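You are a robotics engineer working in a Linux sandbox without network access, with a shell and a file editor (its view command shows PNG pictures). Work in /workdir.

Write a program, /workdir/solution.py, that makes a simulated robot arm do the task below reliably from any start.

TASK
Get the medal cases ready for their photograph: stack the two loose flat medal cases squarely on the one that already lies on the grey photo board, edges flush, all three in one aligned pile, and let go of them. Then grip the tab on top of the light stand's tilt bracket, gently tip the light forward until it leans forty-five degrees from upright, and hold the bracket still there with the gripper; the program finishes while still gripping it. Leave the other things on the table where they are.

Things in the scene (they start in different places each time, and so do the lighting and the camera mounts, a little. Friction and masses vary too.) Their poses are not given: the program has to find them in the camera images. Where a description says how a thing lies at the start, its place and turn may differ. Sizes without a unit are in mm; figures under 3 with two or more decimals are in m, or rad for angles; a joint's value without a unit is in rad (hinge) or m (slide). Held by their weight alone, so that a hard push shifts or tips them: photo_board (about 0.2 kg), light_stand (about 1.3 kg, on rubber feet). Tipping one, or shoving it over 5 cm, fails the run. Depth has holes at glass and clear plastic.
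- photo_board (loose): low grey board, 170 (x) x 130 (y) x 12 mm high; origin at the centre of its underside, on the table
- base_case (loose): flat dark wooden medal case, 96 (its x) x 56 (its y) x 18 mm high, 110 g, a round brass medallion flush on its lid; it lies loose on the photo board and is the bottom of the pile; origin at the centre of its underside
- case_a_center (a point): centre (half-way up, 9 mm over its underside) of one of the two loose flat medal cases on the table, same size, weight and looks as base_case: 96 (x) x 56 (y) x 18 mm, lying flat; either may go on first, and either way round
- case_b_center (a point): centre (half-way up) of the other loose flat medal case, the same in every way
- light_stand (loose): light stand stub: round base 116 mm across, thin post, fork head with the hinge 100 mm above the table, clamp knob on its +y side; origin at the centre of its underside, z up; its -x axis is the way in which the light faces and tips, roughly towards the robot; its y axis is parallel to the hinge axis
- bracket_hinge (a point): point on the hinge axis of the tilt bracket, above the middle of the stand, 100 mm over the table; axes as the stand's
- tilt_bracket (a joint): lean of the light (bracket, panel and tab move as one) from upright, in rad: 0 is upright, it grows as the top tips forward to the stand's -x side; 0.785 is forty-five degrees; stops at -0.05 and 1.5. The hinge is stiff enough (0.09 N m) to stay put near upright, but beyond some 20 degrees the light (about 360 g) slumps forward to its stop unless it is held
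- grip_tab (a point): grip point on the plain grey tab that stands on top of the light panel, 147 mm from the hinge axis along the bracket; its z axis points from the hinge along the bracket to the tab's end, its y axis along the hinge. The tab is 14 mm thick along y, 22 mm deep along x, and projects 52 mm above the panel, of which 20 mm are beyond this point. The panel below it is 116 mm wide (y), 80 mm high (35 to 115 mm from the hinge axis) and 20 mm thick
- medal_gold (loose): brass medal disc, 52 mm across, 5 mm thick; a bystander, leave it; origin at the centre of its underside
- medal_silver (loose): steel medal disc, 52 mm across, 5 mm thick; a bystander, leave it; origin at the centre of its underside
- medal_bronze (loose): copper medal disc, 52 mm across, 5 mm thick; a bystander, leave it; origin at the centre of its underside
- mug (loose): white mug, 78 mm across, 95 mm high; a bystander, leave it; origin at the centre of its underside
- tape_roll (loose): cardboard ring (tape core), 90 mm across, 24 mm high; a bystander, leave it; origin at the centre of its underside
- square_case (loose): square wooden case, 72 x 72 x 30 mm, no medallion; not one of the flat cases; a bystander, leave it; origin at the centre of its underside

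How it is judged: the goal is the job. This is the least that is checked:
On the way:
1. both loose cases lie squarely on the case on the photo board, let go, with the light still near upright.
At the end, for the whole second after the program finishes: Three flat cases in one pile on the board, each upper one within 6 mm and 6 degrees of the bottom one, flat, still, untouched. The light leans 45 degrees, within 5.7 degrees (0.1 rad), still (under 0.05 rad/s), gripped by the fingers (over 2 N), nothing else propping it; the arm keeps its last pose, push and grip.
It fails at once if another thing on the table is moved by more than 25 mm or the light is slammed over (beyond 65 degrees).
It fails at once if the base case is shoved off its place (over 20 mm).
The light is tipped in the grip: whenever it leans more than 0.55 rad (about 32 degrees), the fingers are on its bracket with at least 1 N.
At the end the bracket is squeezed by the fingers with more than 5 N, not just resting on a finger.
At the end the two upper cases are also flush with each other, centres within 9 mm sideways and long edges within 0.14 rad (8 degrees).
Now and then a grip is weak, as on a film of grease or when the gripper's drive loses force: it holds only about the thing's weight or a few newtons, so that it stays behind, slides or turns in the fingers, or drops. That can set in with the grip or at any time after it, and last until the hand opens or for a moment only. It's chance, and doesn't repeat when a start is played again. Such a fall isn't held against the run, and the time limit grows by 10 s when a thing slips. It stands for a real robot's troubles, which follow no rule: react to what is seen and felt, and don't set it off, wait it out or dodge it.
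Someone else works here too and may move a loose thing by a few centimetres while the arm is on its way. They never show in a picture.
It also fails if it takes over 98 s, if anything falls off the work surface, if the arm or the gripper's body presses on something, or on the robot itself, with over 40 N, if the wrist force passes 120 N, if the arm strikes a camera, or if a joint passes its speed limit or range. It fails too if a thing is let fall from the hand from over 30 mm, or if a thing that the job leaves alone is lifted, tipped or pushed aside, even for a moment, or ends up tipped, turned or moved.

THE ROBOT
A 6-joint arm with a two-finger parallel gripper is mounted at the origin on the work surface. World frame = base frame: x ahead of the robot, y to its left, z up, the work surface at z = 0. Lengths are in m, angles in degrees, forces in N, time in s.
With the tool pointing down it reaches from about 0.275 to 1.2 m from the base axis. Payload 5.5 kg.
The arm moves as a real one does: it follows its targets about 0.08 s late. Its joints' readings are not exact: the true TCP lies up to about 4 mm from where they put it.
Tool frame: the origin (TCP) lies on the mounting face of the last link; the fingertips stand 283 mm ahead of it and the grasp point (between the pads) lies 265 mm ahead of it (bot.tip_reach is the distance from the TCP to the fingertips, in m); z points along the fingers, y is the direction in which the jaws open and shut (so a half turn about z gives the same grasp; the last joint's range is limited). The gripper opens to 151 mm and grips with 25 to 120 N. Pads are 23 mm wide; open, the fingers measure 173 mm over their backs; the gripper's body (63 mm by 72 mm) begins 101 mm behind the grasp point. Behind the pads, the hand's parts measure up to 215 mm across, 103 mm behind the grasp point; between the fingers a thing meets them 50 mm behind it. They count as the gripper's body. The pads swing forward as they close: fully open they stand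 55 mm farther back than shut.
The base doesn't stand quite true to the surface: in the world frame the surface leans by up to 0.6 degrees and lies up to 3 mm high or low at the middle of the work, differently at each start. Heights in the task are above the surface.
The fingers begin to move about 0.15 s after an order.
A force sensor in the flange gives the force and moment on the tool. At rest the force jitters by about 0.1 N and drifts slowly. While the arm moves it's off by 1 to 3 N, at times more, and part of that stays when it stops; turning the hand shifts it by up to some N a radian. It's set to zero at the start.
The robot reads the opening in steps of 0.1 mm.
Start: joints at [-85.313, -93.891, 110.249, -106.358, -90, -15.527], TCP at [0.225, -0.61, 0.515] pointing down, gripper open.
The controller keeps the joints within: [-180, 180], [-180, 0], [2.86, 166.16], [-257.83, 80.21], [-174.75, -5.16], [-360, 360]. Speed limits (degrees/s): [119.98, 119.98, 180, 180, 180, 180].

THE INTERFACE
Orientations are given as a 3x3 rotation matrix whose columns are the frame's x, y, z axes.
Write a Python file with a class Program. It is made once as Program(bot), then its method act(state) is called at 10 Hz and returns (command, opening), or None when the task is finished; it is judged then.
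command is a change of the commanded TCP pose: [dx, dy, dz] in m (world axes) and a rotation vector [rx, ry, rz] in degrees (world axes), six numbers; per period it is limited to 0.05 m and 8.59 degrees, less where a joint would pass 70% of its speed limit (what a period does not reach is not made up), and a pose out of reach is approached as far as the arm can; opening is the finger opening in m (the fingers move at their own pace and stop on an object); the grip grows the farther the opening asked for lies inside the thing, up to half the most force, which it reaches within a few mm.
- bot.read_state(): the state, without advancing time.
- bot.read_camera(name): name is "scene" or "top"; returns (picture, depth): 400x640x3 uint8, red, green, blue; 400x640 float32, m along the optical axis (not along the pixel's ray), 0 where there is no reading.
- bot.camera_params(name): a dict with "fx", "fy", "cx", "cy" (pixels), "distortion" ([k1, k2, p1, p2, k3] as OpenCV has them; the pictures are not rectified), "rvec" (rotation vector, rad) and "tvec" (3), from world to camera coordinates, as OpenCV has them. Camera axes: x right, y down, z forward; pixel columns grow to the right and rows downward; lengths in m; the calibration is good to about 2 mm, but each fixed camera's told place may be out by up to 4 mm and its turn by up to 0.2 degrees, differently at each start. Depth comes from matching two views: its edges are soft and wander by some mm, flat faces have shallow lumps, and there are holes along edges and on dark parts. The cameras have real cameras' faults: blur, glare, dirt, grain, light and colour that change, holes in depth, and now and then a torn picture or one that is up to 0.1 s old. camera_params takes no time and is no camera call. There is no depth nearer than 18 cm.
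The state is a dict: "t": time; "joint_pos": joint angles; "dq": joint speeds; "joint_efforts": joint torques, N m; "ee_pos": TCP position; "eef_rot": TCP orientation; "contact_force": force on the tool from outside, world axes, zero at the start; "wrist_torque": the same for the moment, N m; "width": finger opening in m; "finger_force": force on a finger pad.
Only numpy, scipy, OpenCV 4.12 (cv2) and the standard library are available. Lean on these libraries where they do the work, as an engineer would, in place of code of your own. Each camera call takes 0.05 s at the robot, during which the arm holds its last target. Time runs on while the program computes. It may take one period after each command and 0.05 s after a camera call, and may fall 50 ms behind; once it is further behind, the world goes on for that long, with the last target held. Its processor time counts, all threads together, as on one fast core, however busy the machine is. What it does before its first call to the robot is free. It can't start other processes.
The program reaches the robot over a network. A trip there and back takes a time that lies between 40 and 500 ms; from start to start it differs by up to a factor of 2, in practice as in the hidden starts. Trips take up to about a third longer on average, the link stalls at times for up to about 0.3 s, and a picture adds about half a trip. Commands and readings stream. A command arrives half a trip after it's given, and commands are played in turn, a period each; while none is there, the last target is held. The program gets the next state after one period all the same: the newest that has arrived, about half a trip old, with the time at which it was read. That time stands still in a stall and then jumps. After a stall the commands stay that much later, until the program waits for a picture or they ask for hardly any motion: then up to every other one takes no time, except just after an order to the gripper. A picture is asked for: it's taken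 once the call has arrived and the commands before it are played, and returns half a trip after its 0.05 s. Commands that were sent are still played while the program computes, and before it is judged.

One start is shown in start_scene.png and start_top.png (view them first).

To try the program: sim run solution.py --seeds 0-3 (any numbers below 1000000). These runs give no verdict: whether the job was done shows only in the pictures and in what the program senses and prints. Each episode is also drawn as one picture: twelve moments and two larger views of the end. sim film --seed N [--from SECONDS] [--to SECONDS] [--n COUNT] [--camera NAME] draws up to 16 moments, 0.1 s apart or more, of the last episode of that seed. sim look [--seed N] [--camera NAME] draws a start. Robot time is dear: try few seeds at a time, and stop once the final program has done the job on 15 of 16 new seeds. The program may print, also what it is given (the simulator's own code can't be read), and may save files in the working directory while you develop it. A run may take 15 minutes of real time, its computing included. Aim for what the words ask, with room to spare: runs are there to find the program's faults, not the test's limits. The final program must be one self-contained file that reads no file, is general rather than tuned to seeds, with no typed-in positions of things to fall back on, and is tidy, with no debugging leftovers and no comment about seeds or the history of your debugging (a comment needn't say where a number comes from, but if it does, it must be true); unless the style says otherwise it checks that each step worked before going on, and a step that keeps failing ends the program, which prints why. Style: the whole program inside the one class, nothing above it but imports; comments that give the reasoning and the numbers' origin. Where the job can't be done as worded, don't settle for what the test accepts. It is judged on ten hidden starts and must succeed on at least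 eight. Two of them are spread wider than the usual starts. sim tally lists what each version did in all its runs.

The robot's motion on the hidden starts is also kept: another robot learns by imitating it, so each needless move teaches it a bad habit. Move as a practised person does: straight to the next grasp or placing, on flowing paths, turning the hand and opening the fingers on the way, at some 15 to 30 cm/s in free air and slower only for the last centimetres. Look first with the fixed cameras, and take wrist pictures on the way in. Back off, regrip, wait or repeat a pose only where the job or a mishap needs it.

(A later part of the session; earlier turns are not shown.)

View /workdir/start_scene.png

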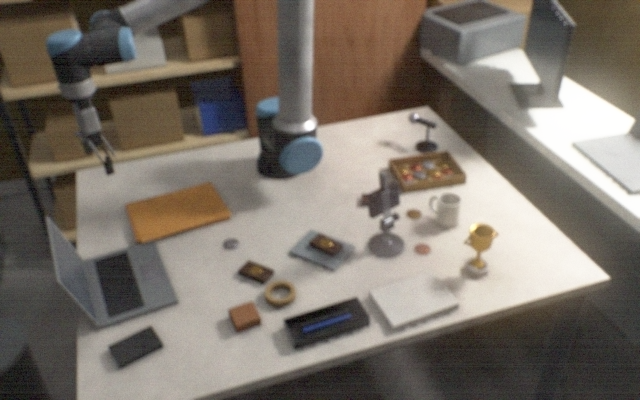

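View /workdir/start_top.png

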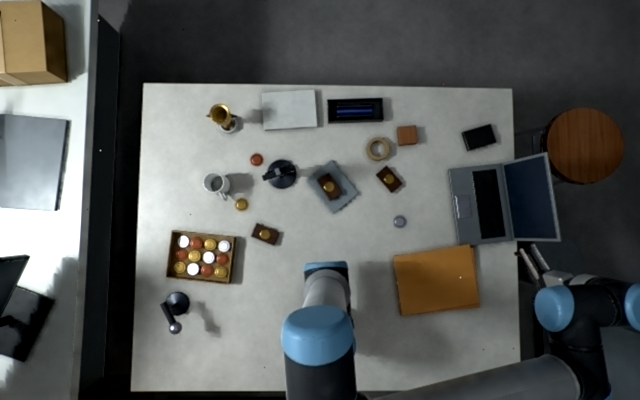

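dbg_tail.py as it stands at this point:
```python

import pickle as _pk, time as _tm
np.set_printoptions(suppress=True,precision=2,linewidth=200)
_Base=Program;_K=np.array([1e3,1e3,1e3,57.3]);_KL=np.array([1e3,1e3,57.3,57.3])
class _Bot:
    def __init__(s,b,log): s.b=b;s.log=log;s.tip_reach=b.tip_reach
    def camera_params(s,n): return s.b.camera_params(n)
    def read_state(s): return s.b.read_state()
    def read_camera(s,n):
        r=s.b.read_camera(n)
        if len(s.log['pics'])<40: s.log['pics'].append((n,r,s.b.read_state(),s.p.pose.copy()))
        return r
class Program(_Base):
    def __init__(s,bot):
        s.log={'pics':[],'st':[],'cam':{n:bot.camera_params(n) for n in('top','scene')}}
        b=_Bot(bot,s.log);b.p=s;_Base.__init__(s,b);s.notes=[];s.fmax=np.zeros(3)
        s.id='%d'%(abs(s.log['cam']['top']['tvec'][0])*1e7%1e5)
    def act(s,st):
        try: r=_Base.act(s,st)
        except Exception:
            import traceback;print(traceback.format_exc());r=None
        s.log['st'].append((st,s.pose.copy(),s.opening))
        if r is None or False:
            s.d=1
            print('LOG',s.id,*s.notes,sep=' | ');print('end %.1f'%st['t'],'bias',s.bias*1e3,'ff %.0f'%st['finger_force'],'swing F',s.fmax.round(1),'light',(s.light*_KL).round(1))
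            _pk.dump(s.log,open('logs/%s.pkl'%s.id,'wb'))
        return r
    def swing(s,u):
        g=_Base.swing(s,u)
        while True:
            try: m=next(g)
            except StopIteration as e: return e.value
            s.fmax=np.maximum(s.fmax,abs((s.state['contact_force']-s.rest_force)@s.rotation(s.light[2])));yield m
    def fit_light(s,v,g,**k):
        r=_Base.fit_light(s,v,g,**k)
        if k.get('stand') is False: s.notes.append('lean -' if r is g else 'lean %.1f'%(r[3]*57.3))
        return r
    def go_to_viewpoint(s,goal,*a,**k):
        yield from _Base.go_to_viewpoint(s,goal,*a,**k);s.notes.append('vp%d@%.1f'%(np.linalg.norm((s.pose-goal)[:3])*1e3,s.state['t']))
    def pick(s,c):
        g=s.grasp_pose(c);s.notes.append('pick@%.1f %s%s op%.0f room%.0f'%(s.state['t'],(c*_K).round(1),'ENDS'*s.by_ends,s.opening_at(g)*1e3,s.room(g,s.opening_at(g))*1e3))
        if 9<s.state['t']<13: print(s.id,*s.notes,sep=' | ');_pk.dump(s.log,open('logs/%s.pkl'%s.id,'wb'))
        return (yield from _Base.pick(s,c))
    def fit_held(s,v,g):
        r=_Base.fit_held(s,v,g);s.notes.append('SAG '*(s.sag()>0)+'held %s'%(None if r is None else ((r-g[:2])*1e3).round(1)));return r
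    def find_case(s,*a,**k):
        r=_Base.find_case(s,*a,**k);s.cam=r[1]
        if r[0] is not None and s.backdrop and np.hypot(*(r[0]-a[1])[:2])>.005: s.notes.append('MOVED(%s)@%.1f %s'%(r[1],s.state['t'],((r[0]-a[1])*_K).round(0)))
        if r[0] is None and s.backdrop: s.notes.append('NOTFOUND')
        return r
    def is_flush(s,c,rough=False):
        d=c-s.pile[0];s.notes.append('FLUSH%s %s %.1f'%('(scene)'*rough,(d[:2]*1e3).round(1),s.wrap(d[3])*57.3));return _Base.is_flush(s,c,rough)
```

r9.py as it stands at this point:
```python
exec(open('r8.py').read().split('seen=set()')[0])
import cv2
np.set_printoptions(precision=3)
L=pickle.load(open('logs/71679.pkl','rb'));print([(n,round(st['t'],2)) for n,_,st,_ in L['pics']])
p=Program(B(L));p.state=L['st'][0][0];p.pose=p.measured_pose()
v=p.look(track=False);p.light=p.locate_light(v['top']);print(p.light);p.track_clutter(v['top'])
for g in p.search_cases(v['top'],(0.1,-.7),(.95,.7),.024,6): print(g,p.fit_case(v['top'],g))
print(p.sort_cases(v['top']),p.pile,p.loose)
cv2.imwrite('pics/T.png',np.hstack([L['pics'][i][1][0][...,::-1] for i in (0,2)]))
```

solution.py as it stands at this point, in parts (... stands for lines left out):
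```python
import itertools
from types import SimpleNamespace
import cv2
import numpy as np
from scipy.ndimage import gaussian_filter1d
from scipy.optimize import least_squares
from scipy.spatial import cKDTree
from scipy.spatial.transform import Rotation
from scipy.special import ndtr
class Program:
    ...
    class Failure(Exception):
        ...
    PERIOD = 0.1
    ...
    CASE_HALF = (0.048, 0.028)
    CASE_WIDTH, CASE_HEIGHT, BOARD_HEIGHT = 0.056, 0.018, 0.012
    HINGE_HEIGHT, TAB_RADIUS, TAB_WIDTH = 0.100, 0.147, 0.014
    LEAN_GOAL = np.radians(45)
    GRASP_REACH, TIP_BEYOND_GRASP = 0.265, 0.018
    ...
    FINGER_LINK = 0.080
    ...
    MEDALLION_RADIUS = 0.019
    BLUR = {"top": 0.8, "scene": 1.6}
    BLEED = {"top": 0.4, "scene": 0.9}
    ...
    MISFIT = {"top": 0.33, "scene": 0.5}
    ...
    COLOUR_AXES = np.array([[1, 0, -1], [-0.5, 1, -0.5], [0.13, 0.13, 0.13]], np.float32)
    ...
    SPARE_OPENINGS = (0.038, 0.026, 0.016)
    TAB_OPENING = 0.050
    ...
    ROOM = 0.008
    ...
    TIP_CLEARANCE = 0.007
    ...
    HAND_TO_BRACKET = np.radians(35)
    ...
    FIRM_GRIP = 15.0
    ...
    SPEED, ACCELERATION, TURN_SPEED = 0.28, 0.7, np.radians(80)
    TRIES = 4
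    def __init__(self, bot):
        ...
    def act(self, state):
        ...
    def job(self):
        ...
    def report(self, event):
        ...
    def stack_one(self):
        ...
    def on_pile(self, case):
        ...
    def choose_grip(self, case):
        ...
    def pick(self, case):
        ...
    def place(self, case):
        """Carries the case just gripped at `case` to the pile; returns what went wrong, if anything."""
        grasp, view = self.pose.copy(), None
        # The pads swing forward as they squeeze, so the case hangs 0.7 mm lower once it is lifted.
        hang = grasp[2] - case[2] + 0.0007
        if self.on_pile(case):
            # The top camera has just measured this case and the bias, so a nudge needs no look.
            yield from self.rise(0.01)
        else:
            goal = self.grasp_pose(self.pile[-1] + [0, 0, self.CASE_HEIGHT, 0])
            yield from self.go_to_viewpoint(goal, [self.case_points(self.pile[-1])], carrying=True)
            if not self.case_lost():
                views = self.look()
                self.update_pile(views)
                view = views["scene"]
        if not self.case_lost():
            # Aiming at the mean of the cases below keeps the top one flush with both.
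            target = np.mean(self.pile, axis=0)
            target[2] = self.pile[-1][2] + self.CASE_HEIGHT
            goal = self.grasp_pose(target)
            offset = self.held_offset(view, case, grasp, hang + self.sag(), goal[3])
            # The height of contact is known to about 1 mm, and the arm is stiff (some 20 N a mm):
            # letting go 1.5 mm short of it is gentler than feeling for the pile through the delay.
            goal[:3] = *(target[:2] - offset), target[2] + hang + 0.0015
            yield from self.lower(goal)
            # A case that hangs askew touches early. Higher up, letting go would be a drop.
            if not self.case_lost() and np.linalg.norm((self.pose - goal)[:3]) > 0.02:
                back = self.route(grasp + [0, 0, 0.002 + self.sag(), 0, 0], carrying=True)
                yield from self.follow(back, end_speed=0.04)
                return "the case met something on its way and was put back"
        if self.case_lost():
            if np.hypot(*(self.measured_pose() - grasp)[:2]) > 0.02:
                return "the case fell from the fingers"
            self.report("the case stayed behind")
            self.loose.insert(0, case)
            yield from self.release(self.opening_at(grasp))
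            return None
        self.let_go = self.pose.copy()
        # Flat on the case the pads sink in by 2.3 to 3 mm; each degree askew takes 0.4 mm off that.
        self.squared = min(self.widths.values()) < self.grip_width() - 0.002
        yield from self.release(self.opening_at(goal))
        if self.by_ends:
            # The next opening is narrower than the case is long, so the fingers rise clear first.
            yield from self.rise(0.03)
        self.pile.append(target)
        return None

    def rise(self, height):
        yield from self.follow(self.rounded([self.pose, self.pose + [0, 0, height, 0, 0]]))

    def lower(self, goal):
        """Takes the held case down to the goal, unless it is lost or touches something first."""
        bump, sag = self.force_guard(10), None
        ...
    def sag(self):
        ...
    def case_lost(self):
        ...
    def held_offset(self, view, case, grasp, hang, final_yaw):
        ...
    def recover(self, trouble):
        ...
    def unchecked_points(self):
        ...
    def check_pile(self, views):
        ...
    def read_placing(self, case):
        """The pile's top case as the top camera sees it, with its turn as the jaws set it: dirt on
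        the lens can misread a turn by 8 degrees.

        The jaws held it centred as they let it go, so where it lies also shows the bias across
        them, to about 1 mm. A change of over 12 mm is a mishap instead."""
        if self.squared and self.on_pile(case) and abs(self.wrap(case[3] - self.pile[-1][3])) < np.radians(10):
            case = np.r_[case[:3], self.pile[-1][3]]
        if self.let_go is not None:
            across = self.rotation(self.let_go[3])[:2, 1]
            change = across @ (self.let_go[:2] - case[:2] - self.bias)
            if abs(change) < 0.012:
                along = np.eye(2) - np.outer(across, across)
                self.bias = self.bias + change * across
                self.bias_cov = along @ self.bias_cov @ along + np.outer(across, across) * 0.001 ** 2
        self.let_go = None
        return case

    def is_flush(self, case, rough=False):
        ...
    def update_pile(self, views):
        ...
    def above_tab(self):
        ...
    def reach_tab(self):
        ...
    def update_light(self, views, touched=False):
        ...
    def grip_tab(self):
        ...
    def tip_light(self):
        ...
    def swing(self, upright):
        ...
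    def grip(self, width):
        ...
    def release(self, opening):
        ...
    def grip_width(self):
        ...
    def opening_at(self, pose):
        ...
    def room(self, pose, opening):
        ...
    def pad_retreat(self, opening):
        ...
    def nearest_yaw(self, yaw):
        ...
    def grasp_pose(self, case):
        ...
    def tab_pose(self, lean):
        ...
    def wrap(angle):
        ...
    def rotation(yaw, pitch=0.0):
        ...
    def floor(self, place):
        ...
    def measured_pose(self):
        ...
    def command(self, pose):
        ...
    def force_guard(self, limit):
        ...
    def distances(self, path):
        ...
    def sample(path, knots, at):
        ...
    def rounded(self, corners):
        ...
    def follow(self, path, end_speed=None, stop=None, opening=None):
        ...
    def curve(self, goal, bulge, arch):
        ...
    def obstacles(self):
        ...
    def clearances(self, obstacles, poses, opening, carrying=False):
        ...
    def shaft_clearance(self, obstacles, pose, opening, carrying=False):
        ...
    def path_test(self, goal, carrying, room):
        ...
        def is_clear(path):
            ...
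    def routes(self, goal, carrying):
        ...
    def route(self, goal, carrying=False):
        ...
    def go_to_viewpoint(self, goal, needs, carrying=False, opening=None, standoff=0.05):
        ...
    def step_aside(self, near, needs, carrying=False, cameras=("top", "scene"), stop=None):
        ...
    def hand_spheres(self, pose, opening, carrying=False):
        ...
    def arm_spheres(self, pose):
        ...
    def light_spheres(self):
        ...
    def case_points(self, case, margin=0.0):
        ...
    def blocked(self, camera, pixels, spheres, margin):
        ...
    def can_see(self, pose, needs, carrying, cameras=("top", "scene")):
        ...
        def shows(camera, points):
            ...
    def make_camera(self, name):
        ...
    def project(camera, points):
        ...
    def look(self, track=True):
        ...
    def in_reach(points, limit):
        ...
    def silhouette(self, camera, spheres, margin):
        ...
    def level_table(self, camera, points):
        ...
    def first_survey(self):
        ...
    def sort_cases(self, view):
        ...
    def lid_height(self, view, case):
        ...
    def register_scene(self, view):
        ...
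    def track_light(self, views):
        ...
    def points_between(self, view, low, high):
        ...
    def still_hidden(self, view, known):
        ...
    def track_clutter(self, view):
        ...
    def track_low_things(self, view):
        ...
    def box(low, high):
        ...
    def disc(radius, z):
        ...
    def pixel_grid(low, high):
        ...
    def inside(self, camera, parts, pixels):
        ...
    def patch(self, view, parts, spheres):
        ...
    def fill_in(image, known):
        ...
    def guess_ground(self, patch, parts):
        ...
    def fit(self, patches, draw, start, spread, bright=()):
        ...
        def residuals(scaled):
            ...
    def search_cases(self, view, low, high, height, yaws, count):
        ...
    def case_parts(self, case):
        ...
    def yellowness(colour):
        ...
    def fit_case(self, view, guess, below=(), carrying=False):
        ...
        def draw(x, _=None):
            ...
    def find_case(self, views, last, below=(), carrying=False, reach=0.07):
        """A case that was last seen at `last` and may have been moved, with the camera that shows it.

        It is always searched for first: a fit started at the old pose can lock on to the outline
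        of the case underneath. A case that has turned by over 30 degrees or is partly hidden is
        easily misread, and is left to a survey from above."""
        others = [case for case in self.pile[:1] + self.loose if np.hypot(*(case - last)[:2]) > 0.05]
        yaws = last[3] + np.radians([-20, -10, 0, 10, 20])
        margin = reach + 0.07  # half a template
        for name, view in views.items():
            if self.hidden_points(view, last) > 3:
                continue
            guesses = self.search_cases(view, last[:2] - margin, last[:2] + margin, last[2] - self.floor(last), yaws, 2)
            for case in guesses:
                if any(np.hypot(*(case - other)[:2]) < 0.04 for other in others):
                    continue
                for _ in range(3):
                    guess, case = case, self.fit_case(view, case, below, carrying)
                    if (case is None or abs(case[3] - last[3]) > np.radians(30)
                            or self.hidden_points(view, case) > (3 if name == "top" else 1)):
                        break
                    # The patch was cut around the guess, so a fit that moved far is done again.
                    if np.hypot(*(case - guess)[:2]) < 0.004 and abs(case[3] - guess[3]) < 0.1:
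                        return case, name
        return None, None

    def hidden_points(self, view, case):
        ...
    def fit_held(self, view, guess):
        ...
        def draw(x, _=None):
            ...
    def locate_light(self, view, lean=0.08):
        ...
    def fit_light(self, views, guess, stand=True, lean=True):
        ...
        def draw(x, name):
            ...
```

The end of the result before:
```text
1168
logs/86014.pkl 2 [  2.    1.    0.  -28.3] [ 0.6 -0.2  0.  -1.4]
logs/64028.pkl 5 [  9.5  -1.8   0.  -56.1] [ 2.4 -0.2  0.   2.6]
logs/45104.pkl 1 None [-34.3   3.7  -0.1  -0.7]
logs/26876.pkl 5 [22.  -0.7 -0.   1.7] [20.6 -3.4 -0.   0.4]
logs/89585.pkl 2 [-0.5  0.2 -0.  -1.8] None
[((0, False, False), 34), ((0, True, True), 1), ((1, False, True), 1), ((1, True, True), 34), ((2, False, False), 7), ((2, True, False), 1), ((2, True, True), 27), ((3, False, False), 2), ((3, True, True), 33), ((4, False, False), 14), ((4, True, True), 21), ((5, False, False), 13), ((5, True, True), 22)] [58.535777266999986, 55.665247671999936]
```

```bash
cd /workdir && python - <<'E'
exec(open('ed.py').read())
R('''            guesses = self.search_cases(view, last[:2] - margin, last[:2] + margin, last[2] - self.floor(last), yaws, 2)
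            for case in guesses:''','''            for case in self.search_cases(view, last[:2] - margin, last[:2] + margin, height, yaws, 2):''')
R('''        yaws = last[3] + np.radians([-20, -10, 0, 10, 20])
''','''        height, yaws = last[2] - self.floor(last), last[3] + np.radians([-20, -10, 0, 10, 20])
''')
W()
s=open('dbg_tail.py').read()
s=s.replace("if 9<s.state['t']<13:","if 0:")
open('dbg_tail.py','w').write(s)
E
cat solution.py dbg_tail.py > dbg.py; for n in 84 89 88 83 70; do sim run dbg.py --seeds $n | grep -v -e drawn -e '^1 run' > o$n.txt & done; wait; cat o84.txt o89.txt o88.txt o83.txt o70.txt
```

```text
seed 84: ran (27.44 s, 1.48 s of it while the program computed)
  peaks (forces smoothed over 0.04 s; joint_speed as a share of its limit): {'wrist_N': 19.52, 'joint_speed': 0.46}
  printed:
    5.2 s: the case stayed behind
    LOG | 64028 | vp68@3.1 | pick@3.4 [ 403.6 -250.9   17.1    1. ] op94 room19 | vp157@5.2 | vp51@6.0 | pick@6.3 [ 403.6 -250.9   17.1    1. ] op94 room19 | vp102@8.7 | held [-0.   4.5] | vp122@12.8 | FLUSH [-1.3 -0.4] 0.0 | pick@13.1 [472.7 311.8  18.9 172.7]ENDS op134 room50 | vp92@16.8 | held None | vp0@21.2 | MOVED(scene)@21.5 [ 5. -0.  0. -1.] | FLUSH(scene) [ 4.4 -0.3] -0.6 | lean 46.4
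    end 25.6 bias [-0.45 -4.47] ff 59 swing F [4.3 5.1 6.4] light [614.3 107.8  35.6  45. ]
seed 89: ran (24.59 s, 1.72 s of it while the program computed)
  peaks (forces smoothed over 0.04 s; joint_speed as a share of its limit): {'wrist_N': 13.79, 'joint_speed': 0.35}; upsets: ['case_a was moved 17 mm at 9.7 s']
  printed:
    LOG | 83980 | vp94@3.4 | pick@3.7 [ 611.3 -305.7   14.9   70.5] op94 room20 | vp139@6.9 | held [0.2 3.8] | vp81@10.5 | FLUSH(scene) [ 0.3 -0.4] 2.9 | MOVED(scene)@10.8 [ 12. -13.  -0.   1.] | pick@10.8 [562.3 152.7  18.   24.8] op94 room53 | vp81@14.0 | SAG held [-6.9  2.9] | vp0@18.0 | FLUSH(scene) [ 1.6 -1.4] 1.5 | lean -
    end 22.8 bias [-2.36 -4.06] ff 60 swing F [ 3.8  8.5 16.4] light [674.4   5.    6.7  45. ]
seed 88: ran (34.69 s, 2.35 s of it while the program computed)
  peaks (forces smoothed over 0.04 s; joint_speed as a share of its limit): {'wrist_N': 18.6, 'joint_speed': 0.31}; upsets: ['case_a was moved 24 mm at 8.3 s']
  printed:
    11.2 s: the case is not flush; setting it again
    13.9 s: the case is not squarely between the fingers; looking again
    LOG | 86014 | vp94@3.5 | pick@3.8 [ 572.4 -339.9   15.5  139. ] op94 room61 | vp117@7.4 | held [8.4 6.3] | vp99@10.8 | FLUSH [-0.4  1.6] -16.5 | pick@11.2 [443.5   1.7  47.2   8.3] op94 room123 | FLUSH [-0.4  0.3] -7.6 | pick@15.6 [443.4   0.4  47.2  17.3] op94 room123 | vp123@20.4 | FLUSH [ 2.1 -1. ] 1.1 | pick@20.8 [475.3 223.9  18.6  83.7] op94 room101 | vp134@24.5 | held [2.6 0.7] | vp64@28.2 | FLUSH [2.4 0.5] 0.6 | lean -
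    end 33.0 bias [-4.8 -6.8] ff 60 swing F [ 5.2  4.4 10.7] light [650.3  27.9   1.2  45. ]
seed 83: ran (34.68 s, 1.71 s of it while the program computed)
  peaks (forces smoothed over 0.04 s; joint_speed as a share of its limit): {'wrist_N': 17.93, 'joint_speed': 0.49}; upsets: ['case_a was moved 24 mm at 2.8 s']
  printed:
    19.6 s: the pile does not look flush; looking again
    LOG | 3038 | vp68@3.4 | MOVED(scene)@3.8 [-19.  15.  -0.   0.] | pick@3.8 [ 537.4 -299.    16.8    0.9] op94 room47 | vp113@6.3 | held [-2.5  9.6] | vp184@9.8 | FLUSH [-0.4 -0.7] 0.0 | pick@10.2 [430.7 280.9  20.  113.5]ENDS op134 room36 | vp92@14.3 | held None | vp0@19.1 | MOVED(scene)@19.6 [ 7. -4.  0.  2.] | FLUSH(scene) [ 7.2 -4.3] 1.7 | FLUSH [ 4.9 -3.7] 0.0 | pick@21.4 [ 435.5 -118.2   65.3   -2.3] op94 room208 | vp0@28.0 | FLUSH(scene) [1.1 2. ] 1.4 | lean -
    end 33.0 bias [-5.64 -8.93] ff 60 swing F [ 1.9  3.3 12.4] light [648.3 119.    1.2  45. ]
seed 70: ran (25.63 s, 1.27 s of it while the program computed)
  peaks (forces smoothed over 0.04 s; joint_speed as a share of its limit): {'wrist_N': 18.01, 'joint_speed': 0.38}; upsets: ['case_a was moved 34 mm at 2.6 s']
  printed:
    LOG | 45104 | vp95@3.0 | MOVED(scene)@3.5 [-34.   4.  -0.  -0.] | pick@3.5 [ 555.2 -378.2   15.2  100.1] op94 room56 | vp136@6.9 | held [-4.6  3.3] | vp161@10.6 | FLUSH [-2.3  0.2] 0.0 | pick@11.1 [462.4 170.4  18.6  81.3] op94 room83 | vp88@14.8 | held [-0.7 -0.7] | vp0@19.0 | FLUSH(scene) [ 1.6 -0.2] -0.3 | lean -
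    end 23.8 bias [ 1.72 -6.53] ff 60 swing F [ 7.4  9.3 17.4] light [640.9  30.4   9.3  45. ]
```

```bash
cd /workdir && cat > e6.py <<'E'
exec(open('ed.py').read())
R('''            goal = self.grasp_pose(self.pile[-1] + [0, 0, self.CASE_HEIGHT, 0])
            yield from self.go_to_viewpoint(goal, [self.case_points(self.pile[-1])], carrying=True)
''','''            yield from self.go_to_viewpoint(self.showing_pose(), [self.case_points(self.pile[-1])], carrying=True)
''')
R('''    def rise(self, height):''','''    def showing_pose(self):
        """The pose to head for with a case until it has been seen in the hand. Jaws that hold its ends
        hide the lid if they point at the scene camera, so then the turn stops 40 degrees short of that."""
        pose = self.grasp_pose(self.pile[-1] + [0, 0, self.CASE_HEIGHT, 0])
        x, y, _ = self.cameras["scene"].centre - pose[:3]
        facing, least = self.wrap(pose[3] + np.pi / 2 - np.arctan2(y, x)), np.radians(40)
        if self.by_ends and abs(facing) < least:
            pose[3] += np.copysign(least, self.pose[3] - pose[3] + facing) - facing
        return pose

    def rise(self, height):''')
B('''        """The pile's top case as the top camera sees it''','''        if self.let_go is not None:''','''        """The pile's top case as the top camera sees it, but with the turn that the jaws gave it:
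        a dark lid on the dark board, seen through dirt on the lens, is misread by 15 degrees and more.

        The jaws held it centred as they let it go, so where it lies also shows the bias across
        them, to about 1 mm. A change of over 12 mm is a mishap instead."""
        if self.squared and self.on_pile(case) and abs(self.wrap(case[3] - self.pile[-1][3])) < np.radians(30):
            case = np.r_[case[:3], self.pile[-1][3]]
''')
W()
E
python e6.py; python -m pyflakes solution.py; awk 'length>119{print FNR}' solution.py; cat solution.py dbg_tail.py > dbg.py; for n in 84 88 83 48; do sim run dbg.py --seeds $n | grep -v -e drawn -e '^1 run' > o$n.txt & done; wait; cat o84.txt o88.txt o83.txt o48.txt
```

```text
seed 84: ran (25.2 s, 1.55 s of it while the program computed)
  peaks (forces smoothed over 0.04 s; joint_speed as a share of its limit): {'wrist_N': 19.55, 'joint_speed': 0.46}
  printed:
    LOG | 64028 | vp68@3.3 | pick@3.6 [ 403.6 -250.9   17.1    1. ] op94 room19 | vp102@6.1 | held [-0.1  4.4] | vp122@10.2 | FLUSH [-1.5 -0.3] 0.0 | pick@10.5 [472.7 311.8  18.9 172.7]ENDS op134 room50 | vp104@14.4 | held [ 4.2 -1.3] | vp0@19.1 | FLUSH(scene) [0.7 0.3] -0.0 | lean 46.2
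    end 23.4 bias [-3.56 -4.34] ff 60 swing F [2.7 1.1 6.2] light [614.3 107.8  35.6  45. ]
seed 88: ran (24.89 s, 1.59 s of it while the program computed)
  peaks (forces smoothed over 0.04 s; joint_speed as a share of its limit): {'wrist_N': 14.4, 'joint_speed': 0.3}; upsets: ['case_a was moved 24 mm at 8.0 s']
  printed:
    LOG | 86014 | vp94@3.1 | pick@3.5 [ 572.4 -339.8   15.6  139. ] op94 room63 | vp117@7.0 | held [8.7 6.8] | vp99@10.5 | FLUSH [-0.1  0.7] 0.0 | MOVED(scene)@10.9 [-24.   2.  -0.  -1.] | pick@10.9 [475.9 224.5  18.6  83.8] op94 room100 | vp134@14.5 | held [2.5 0.2] | vp64@18.2 | FLUSH [1.9 0.5] 0.0 | lean -
    end 23.2 bias [-4.83 -6.56] ff 59 swing F [4.3 3.2 7.3] light [650.1  27.9   1.3  45. ]
seed 83: ran (25.94 s, 1.36 s of it while the program computed)
  peaks (forces smoothed over 0.04 s; joint_speed as a share of its limit): {'wrist_N': 18.1, 'joint_speed': 0.49}; upsets: ['case_a was moved 24 mm at 2.8 s']
  printed:
    LOG | 3038 | vp68@3.5 | MOVED(scene)@3.8 [-18.  14.  -0.   1.] | pick@3.8 [ 537.8 -299.    17.     1.4] op94 room51 | vp113@6.4 | held [-2.5  8.9] | vp196@9.8 | FLUSH [-0.7  0.2] 0.0 | pick@10.1 [430.9 281.3  19.8 113.2]ENDS op134 room34 | vp106@14.0 | held [ 3.3 -5.6] | vp0@19.4 | FLUSH(scene) [ 2.8 -0.1] 0.3 | lean -
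    end 24.3 bias [-4.82 -8.9 ] ff 60 swing F [4.4 3.5 9. ] light [648.4 119.    1.1  45. ]
seed 48: ran (25.67 s, 1.65 s of it while the program computed)
  peaks (forces smoothed over 0.04 s; joint_speed as a share of its limit): {'wrist_N': 20.67, 'joint_speed': 0.4}; upsets: ['case_a was moved 16 mm at 2.8 s']
  printed:
    LOG | 81933 | vp119@3.5 | MOVED(top)@3.8 [11. 14. -0.  5.] | pick@3.8 [ 634.  -248.5   18.5  168.7]ENDS op134 room41 | vp127@7.0 | held [ 6.5 -2.8] | vp184@11.2 | FLUSH [-1.6  1. ] -0.9 | pick@11.6 [593.4 237.   15.3 131.5] op94 room54 | vp88@15.5 | held [-0.3 -1.4] | vp0@19.3 | FLUSH(scene) [-0.2 -0.3] 1.6 | lean 45.6
    end 23.9 bias [-3.18 -0.73] ff 60 swing F [ 6.5  4.9 10.3] light [673.9 117.1 -29.4  45. ]
```

```bash
cd /workdir && md5sum solution.py; sim run solution.py --seeds 92-99 | grep -v drawn; sim run solution.py --seeds 100-107 | grep -v drawn
```

```text
62d7385cba533308a192a334865dc4ca  solution.py
seed 92: ran (24.45 s, 1.49 s of it while the program computed)
  peaks (forces smoothed over 0.04 s; joint_speed as a share of its limit): {'wrist_N': 14.72, 'joint_speed': 0.46}
seed 93: ran (28.74 s, 1.81 s of it while the program computed)
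  peaks (forces smoothed over 0.04 s; joint_speed as a share of its limit): {'wrist_N': 17.48, 'joint_speed': 0.43}
  printed:
    13.4 s: the case stayed behind
seed 94: ran (25.72 s, 1.62 s of it while the program computed)
  peaks (forces smoothed over 0.04 s; joint_speed as a share of its limit): {'wrist_N': 17.5, 'joint_speed': 0.43}; upsets: ['case_a was moved 22 mm at 3.0 s']
seed 95: ran (24.96 s, 1.57 s of it while the program computed)
  peaks (forces smoothed over 0.04 s; joint_speed as a share of its limit): {'wrist_N': 16.88, 'joint_speed': 0.38}; upsets: ['case_a was moved 34 mm at 2.8 s']
seed 96: ran (25.62 s, 1.62 s of it while the program computed)
  peaks (forces smoothed over 0.04 s; joint_speed as a share of its limit): {'wrist_N': 16.19, 'joint_speed': 0.44}
seed 97: ran (27.39 s, 1.3 s of it while the program computed)
  peaks (forces smoothed over 0.04 s; joint_speed as a share of its limit): {'wrist_N': 16.28, 'joint_speed': 0.32}; upsets: ['case_a was moved 26 mm at 12.3 s']
  printed:
    5.4 s: the case stayed behind
seed 98: ran (24.81 s, 1.24 s of it while the program computed)
  peaks (forces smoothed over 0.04 s; joint_speed as a share of its limit): {'wrist_N': 15.89, 'joint_speed': 0.26}; upsets: ['case_a was moved 30 mm at 9.5 s']
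seed 99: ran (24.81 s, 1.77 s of it while the program computed)
  peaks (forces smoothed over 0.04 s; joint_speed as a share of its limit): {'wrist_N': 17.29, 'joint_speed': 0.31}; upsets: ['case_a was moved 22 mm at 2.5 s']
8 run
seed 100: ran (24.88 s, 1.52 s of it while the program computed)
  peaks (forces smoothed over 0.04 s; joint_speed as a share of its limit): {'wrist_N': 17.84, 'joint_speed': 0.48}
seed 101: ran (24.97 s, 1.4 s of it while the program computed)
  peaks (forces smoothed over 0.04 s; joint_speed as a share of its limit): {'wrist_N': 17.33, 'joint_speed': 0.41}
seed 102: ran (28.23 s, 1.39 s of it while the program computed)
  peaks (forces smoothed over 0.04 s; joint_speed as a share of its limit): {'wrist_N': 17.18, 'joint_speed': 0.41}; upsets: ['case_a was moved 26 mm at 12.8 s']
  printed:
    5.5 s: the case stayed behind
seed 103: ran (30.32 s, 1.57 s of it while the program computed)
  peaks (forces smoothed over 0.04 s; joint_speed as a share of its limit): {'wrist_N': 17.46, 'joint_speed': 0.39}; upsets: ['case_a was moved 18 mm at 14.0 s']
  printed:
    5.4 s: the case stayed behind
seed 104: ran (27.2 s, 1.72 s of it while the program computed)
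  peaks (forces smoothed over 0.04 s; joint_speed as a share of its limit): {'wrist_N': 14.27, 'joint_speed': 0.48}
seed 105: ran (25.68 s, 1.49 s of it while the program computed)
  peaks (forces smoothed over 0.04 s; joint_speed as a share of its limit): {'wrist_N': 17.14, 'joint_speed': 0.41}; upsets: ['case_a was moved 29 mm at 9.6 s']
seed 106: ran (26.11 s, 1.72 s of it while the program computed)
  peaks (forces smoothed over 0.04 s; joint_speed as a share of its limit): {'wrist_N': 17.39, 'joint_speed': 0.41}
seed 107: ran (25.31 s, 1.61 s of it while the program computed)
  peaks (forces smoothed over 0.04 s; joint_speed as a share of its limit): {'wrist_N': 15.89, 'joint_speed': 0.4}
8 run
```

```bash
cd /workdir && python - <<'E'
import cv2,glob,os,numpy as np
o=[]
for n in range(92,108):
    f=sorted(glob.glob('pics/film_*_%d.png'%n),key=os.path.getmtime)[-1];a=cv2.imread(f)[675:,600:]
    t=cv2.resize(a[180:340,190:380],None,fx=2.5,fy=2.5,interpolation=cv2.INTER_CUBIC);cv2.putText(t,str(n),(5,22),0,.8,(0,255,255),2);o.append(t)
cv2.imwrite('pics/T.png',np.vstack([np.hstack(o[i:i+4]) for i in range(0,16,4)]))
E
sim tally | cut -c1-220 | tail -50; grep -n -i -E 'seed|debug|todo|open\(|print\(' solution.py; md5sum solution.py; wc -l solution.py
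```

View /workdir/pics/T.png

```text
versions 1-20: 91 runs
version 21, inj_off.py: 1 runs, on seeds 44; peak wrist force 18 N, highest fall 1 mm, largest shift of a thing to be left alone 2 mm
version 22, inj_drop3.py: 1 runs, on seeds 34; peak wrist force 19 N, highest fall 47 mm, largest shift of a thing to be left alone 0 mm
version 23, inj_drop1.py: 1 runs, on seeds 46; peak wrist force 15 N, highest fall 35 mm, largest shift of a thing to be left alone 1 mm
version 24, inj_.py: 1 runs, on seeds 19; peak wrist force 18 N, highest fall 0 mm, largest shift of a thing to be left alone 0 mm
version 25, solution.py: 16 runs, on seeds 60-75; peak wrist force 123 N, highest fall 2 mm, largest shift of a thing to be left alone 1 mm
version 26, dbg.py: 1 runs, on seeds 63; peak wrist force 14 N, highest fall 2 mm, largest shift of a thing to be left alone 0 mm
version 27, dbg.py: 3 runs, on seeds 63,67,70; peak wrist force 18 N, highest fall 2 mm, largest shift of a thing to be left alone 0 mm
version 28, solution.py: 16 runs, on seeds 76-91; peak wrist force 121 N, highest fall 40 mm, largest shift of a thing to be left alone 4 mm
version 29, dbg.py: 4 runs, on seeds 76,84,88-89; peak wrist force 122 N, highest fall 0 mm, largest shift of a thing to be left alone 1 mm
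version 30, dbg.py: 5 runs, on seeds 70,83-84,88-89; peak wrist force 20 N, highest fall 1 mm, largest shift of a thing to be left alone 2 mm
version 31, dbg.py: 4 runs, on seeds 48,83-84,88; peak wrist force 21 N, highest fall 0 mm, largest shift of a thing to be left alone 0 mm
version 32, solution.py as it stands: 16 runs, on seeds 92-107; peak wrist force 18 N, highest fall 2 mm, largest shift of a thing to be left alone 0 mm
97:            print(f"Stopped at {state['t']:.1f} s: {failure}")
124:        print(f"{self.state['t']:.1f} s: {event}")
62d7385cba533308a192a334865dc4ca  solution.py
1273 solution.py
```

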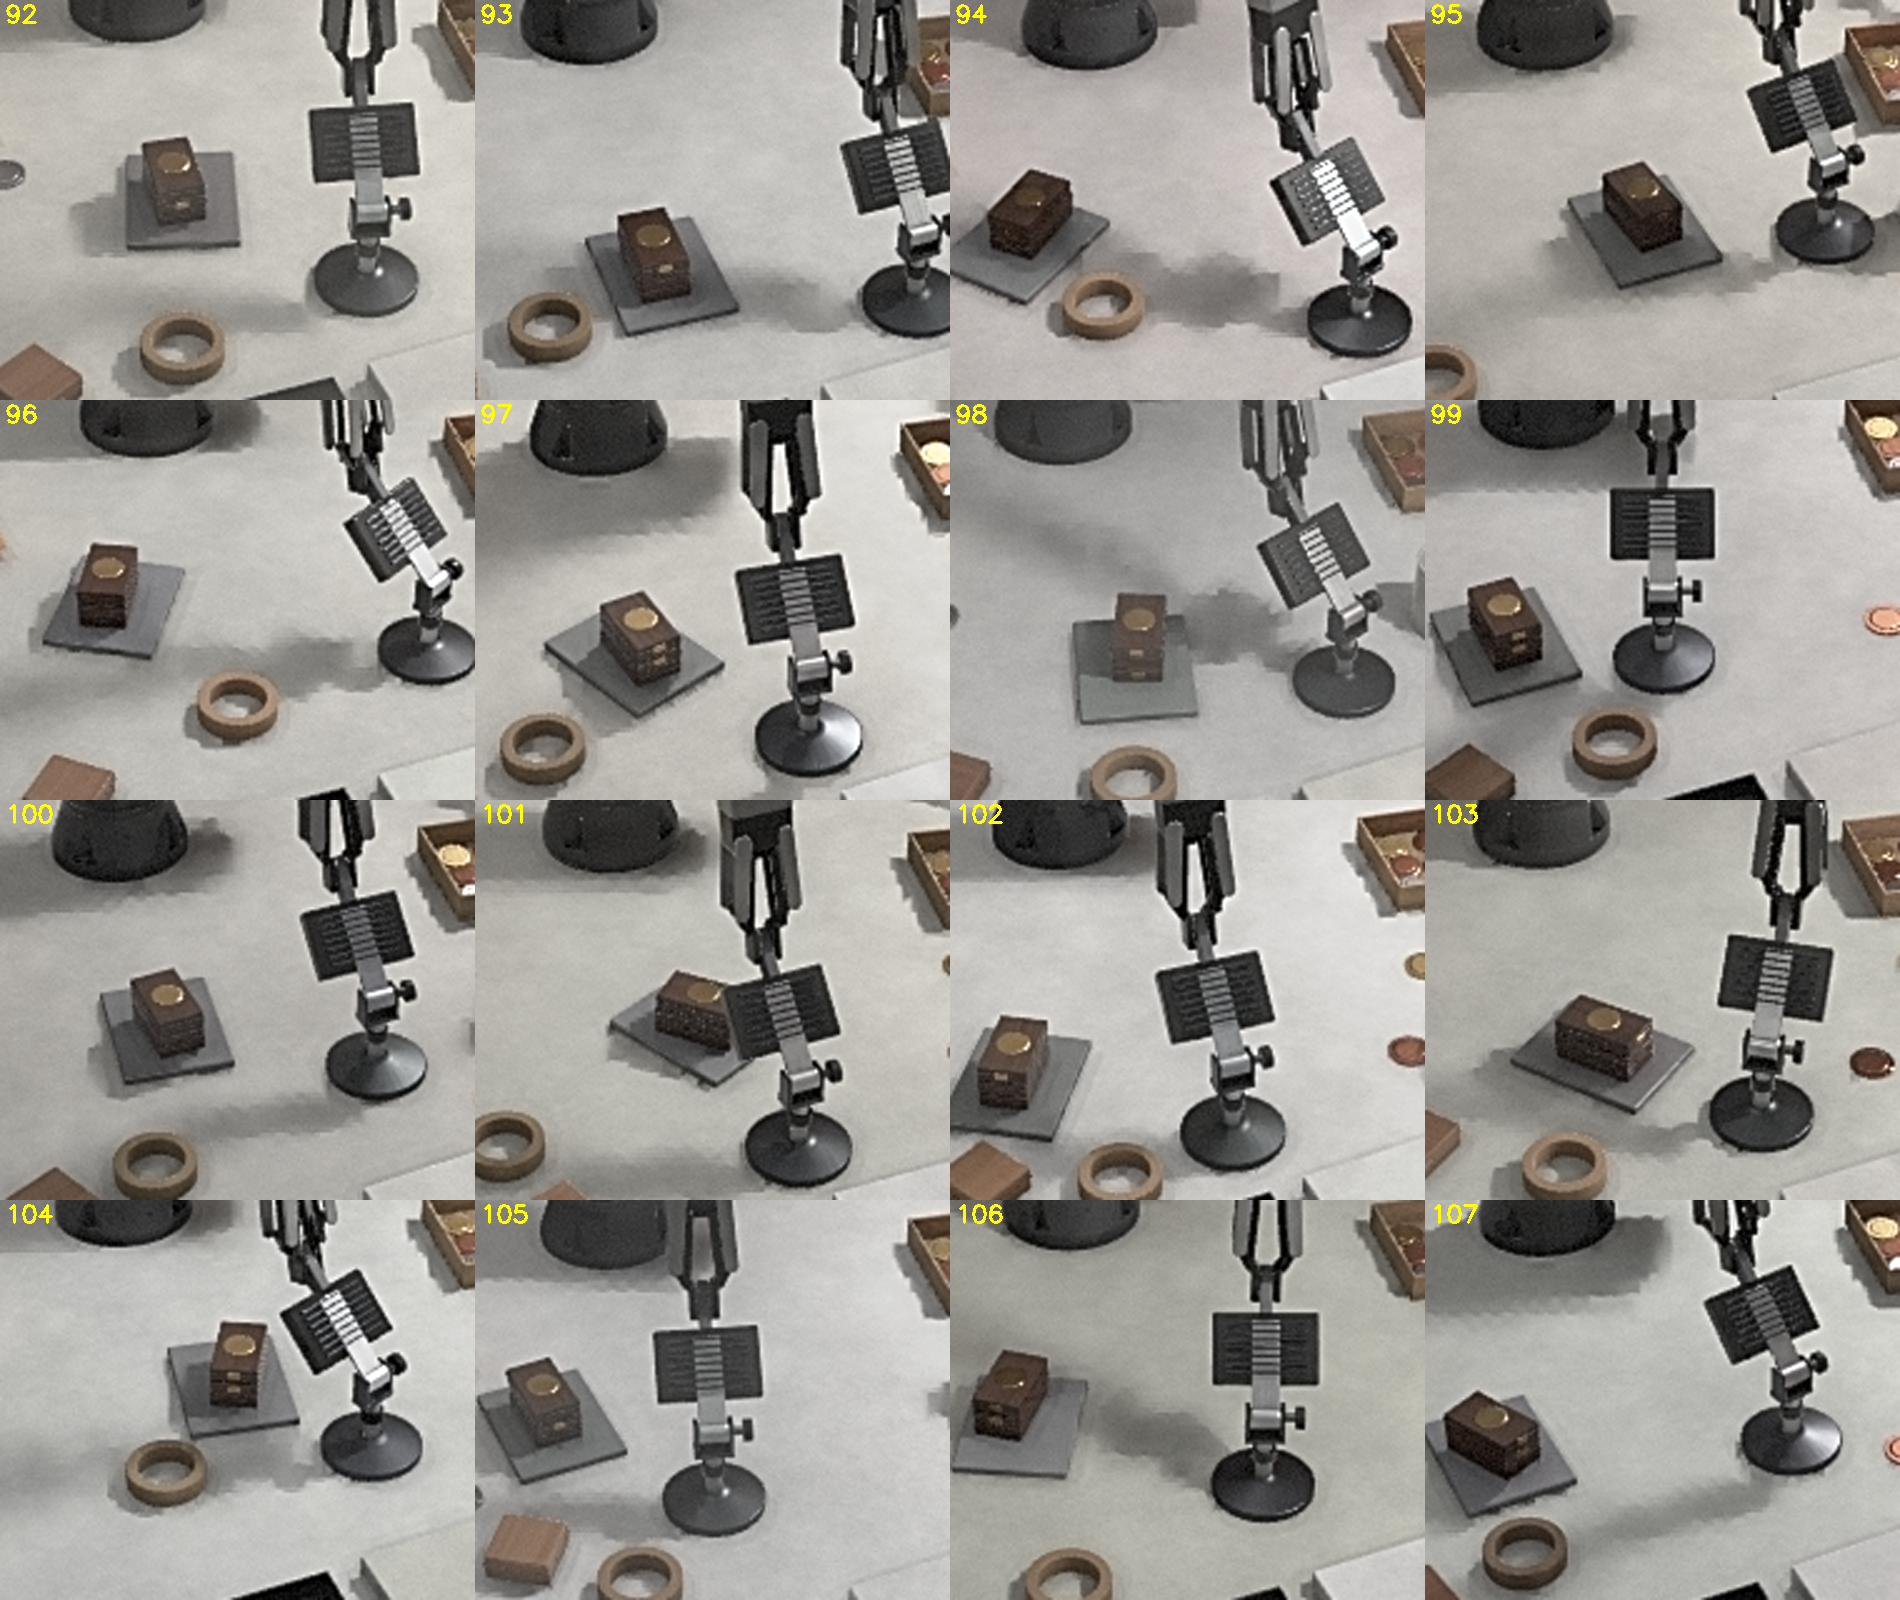

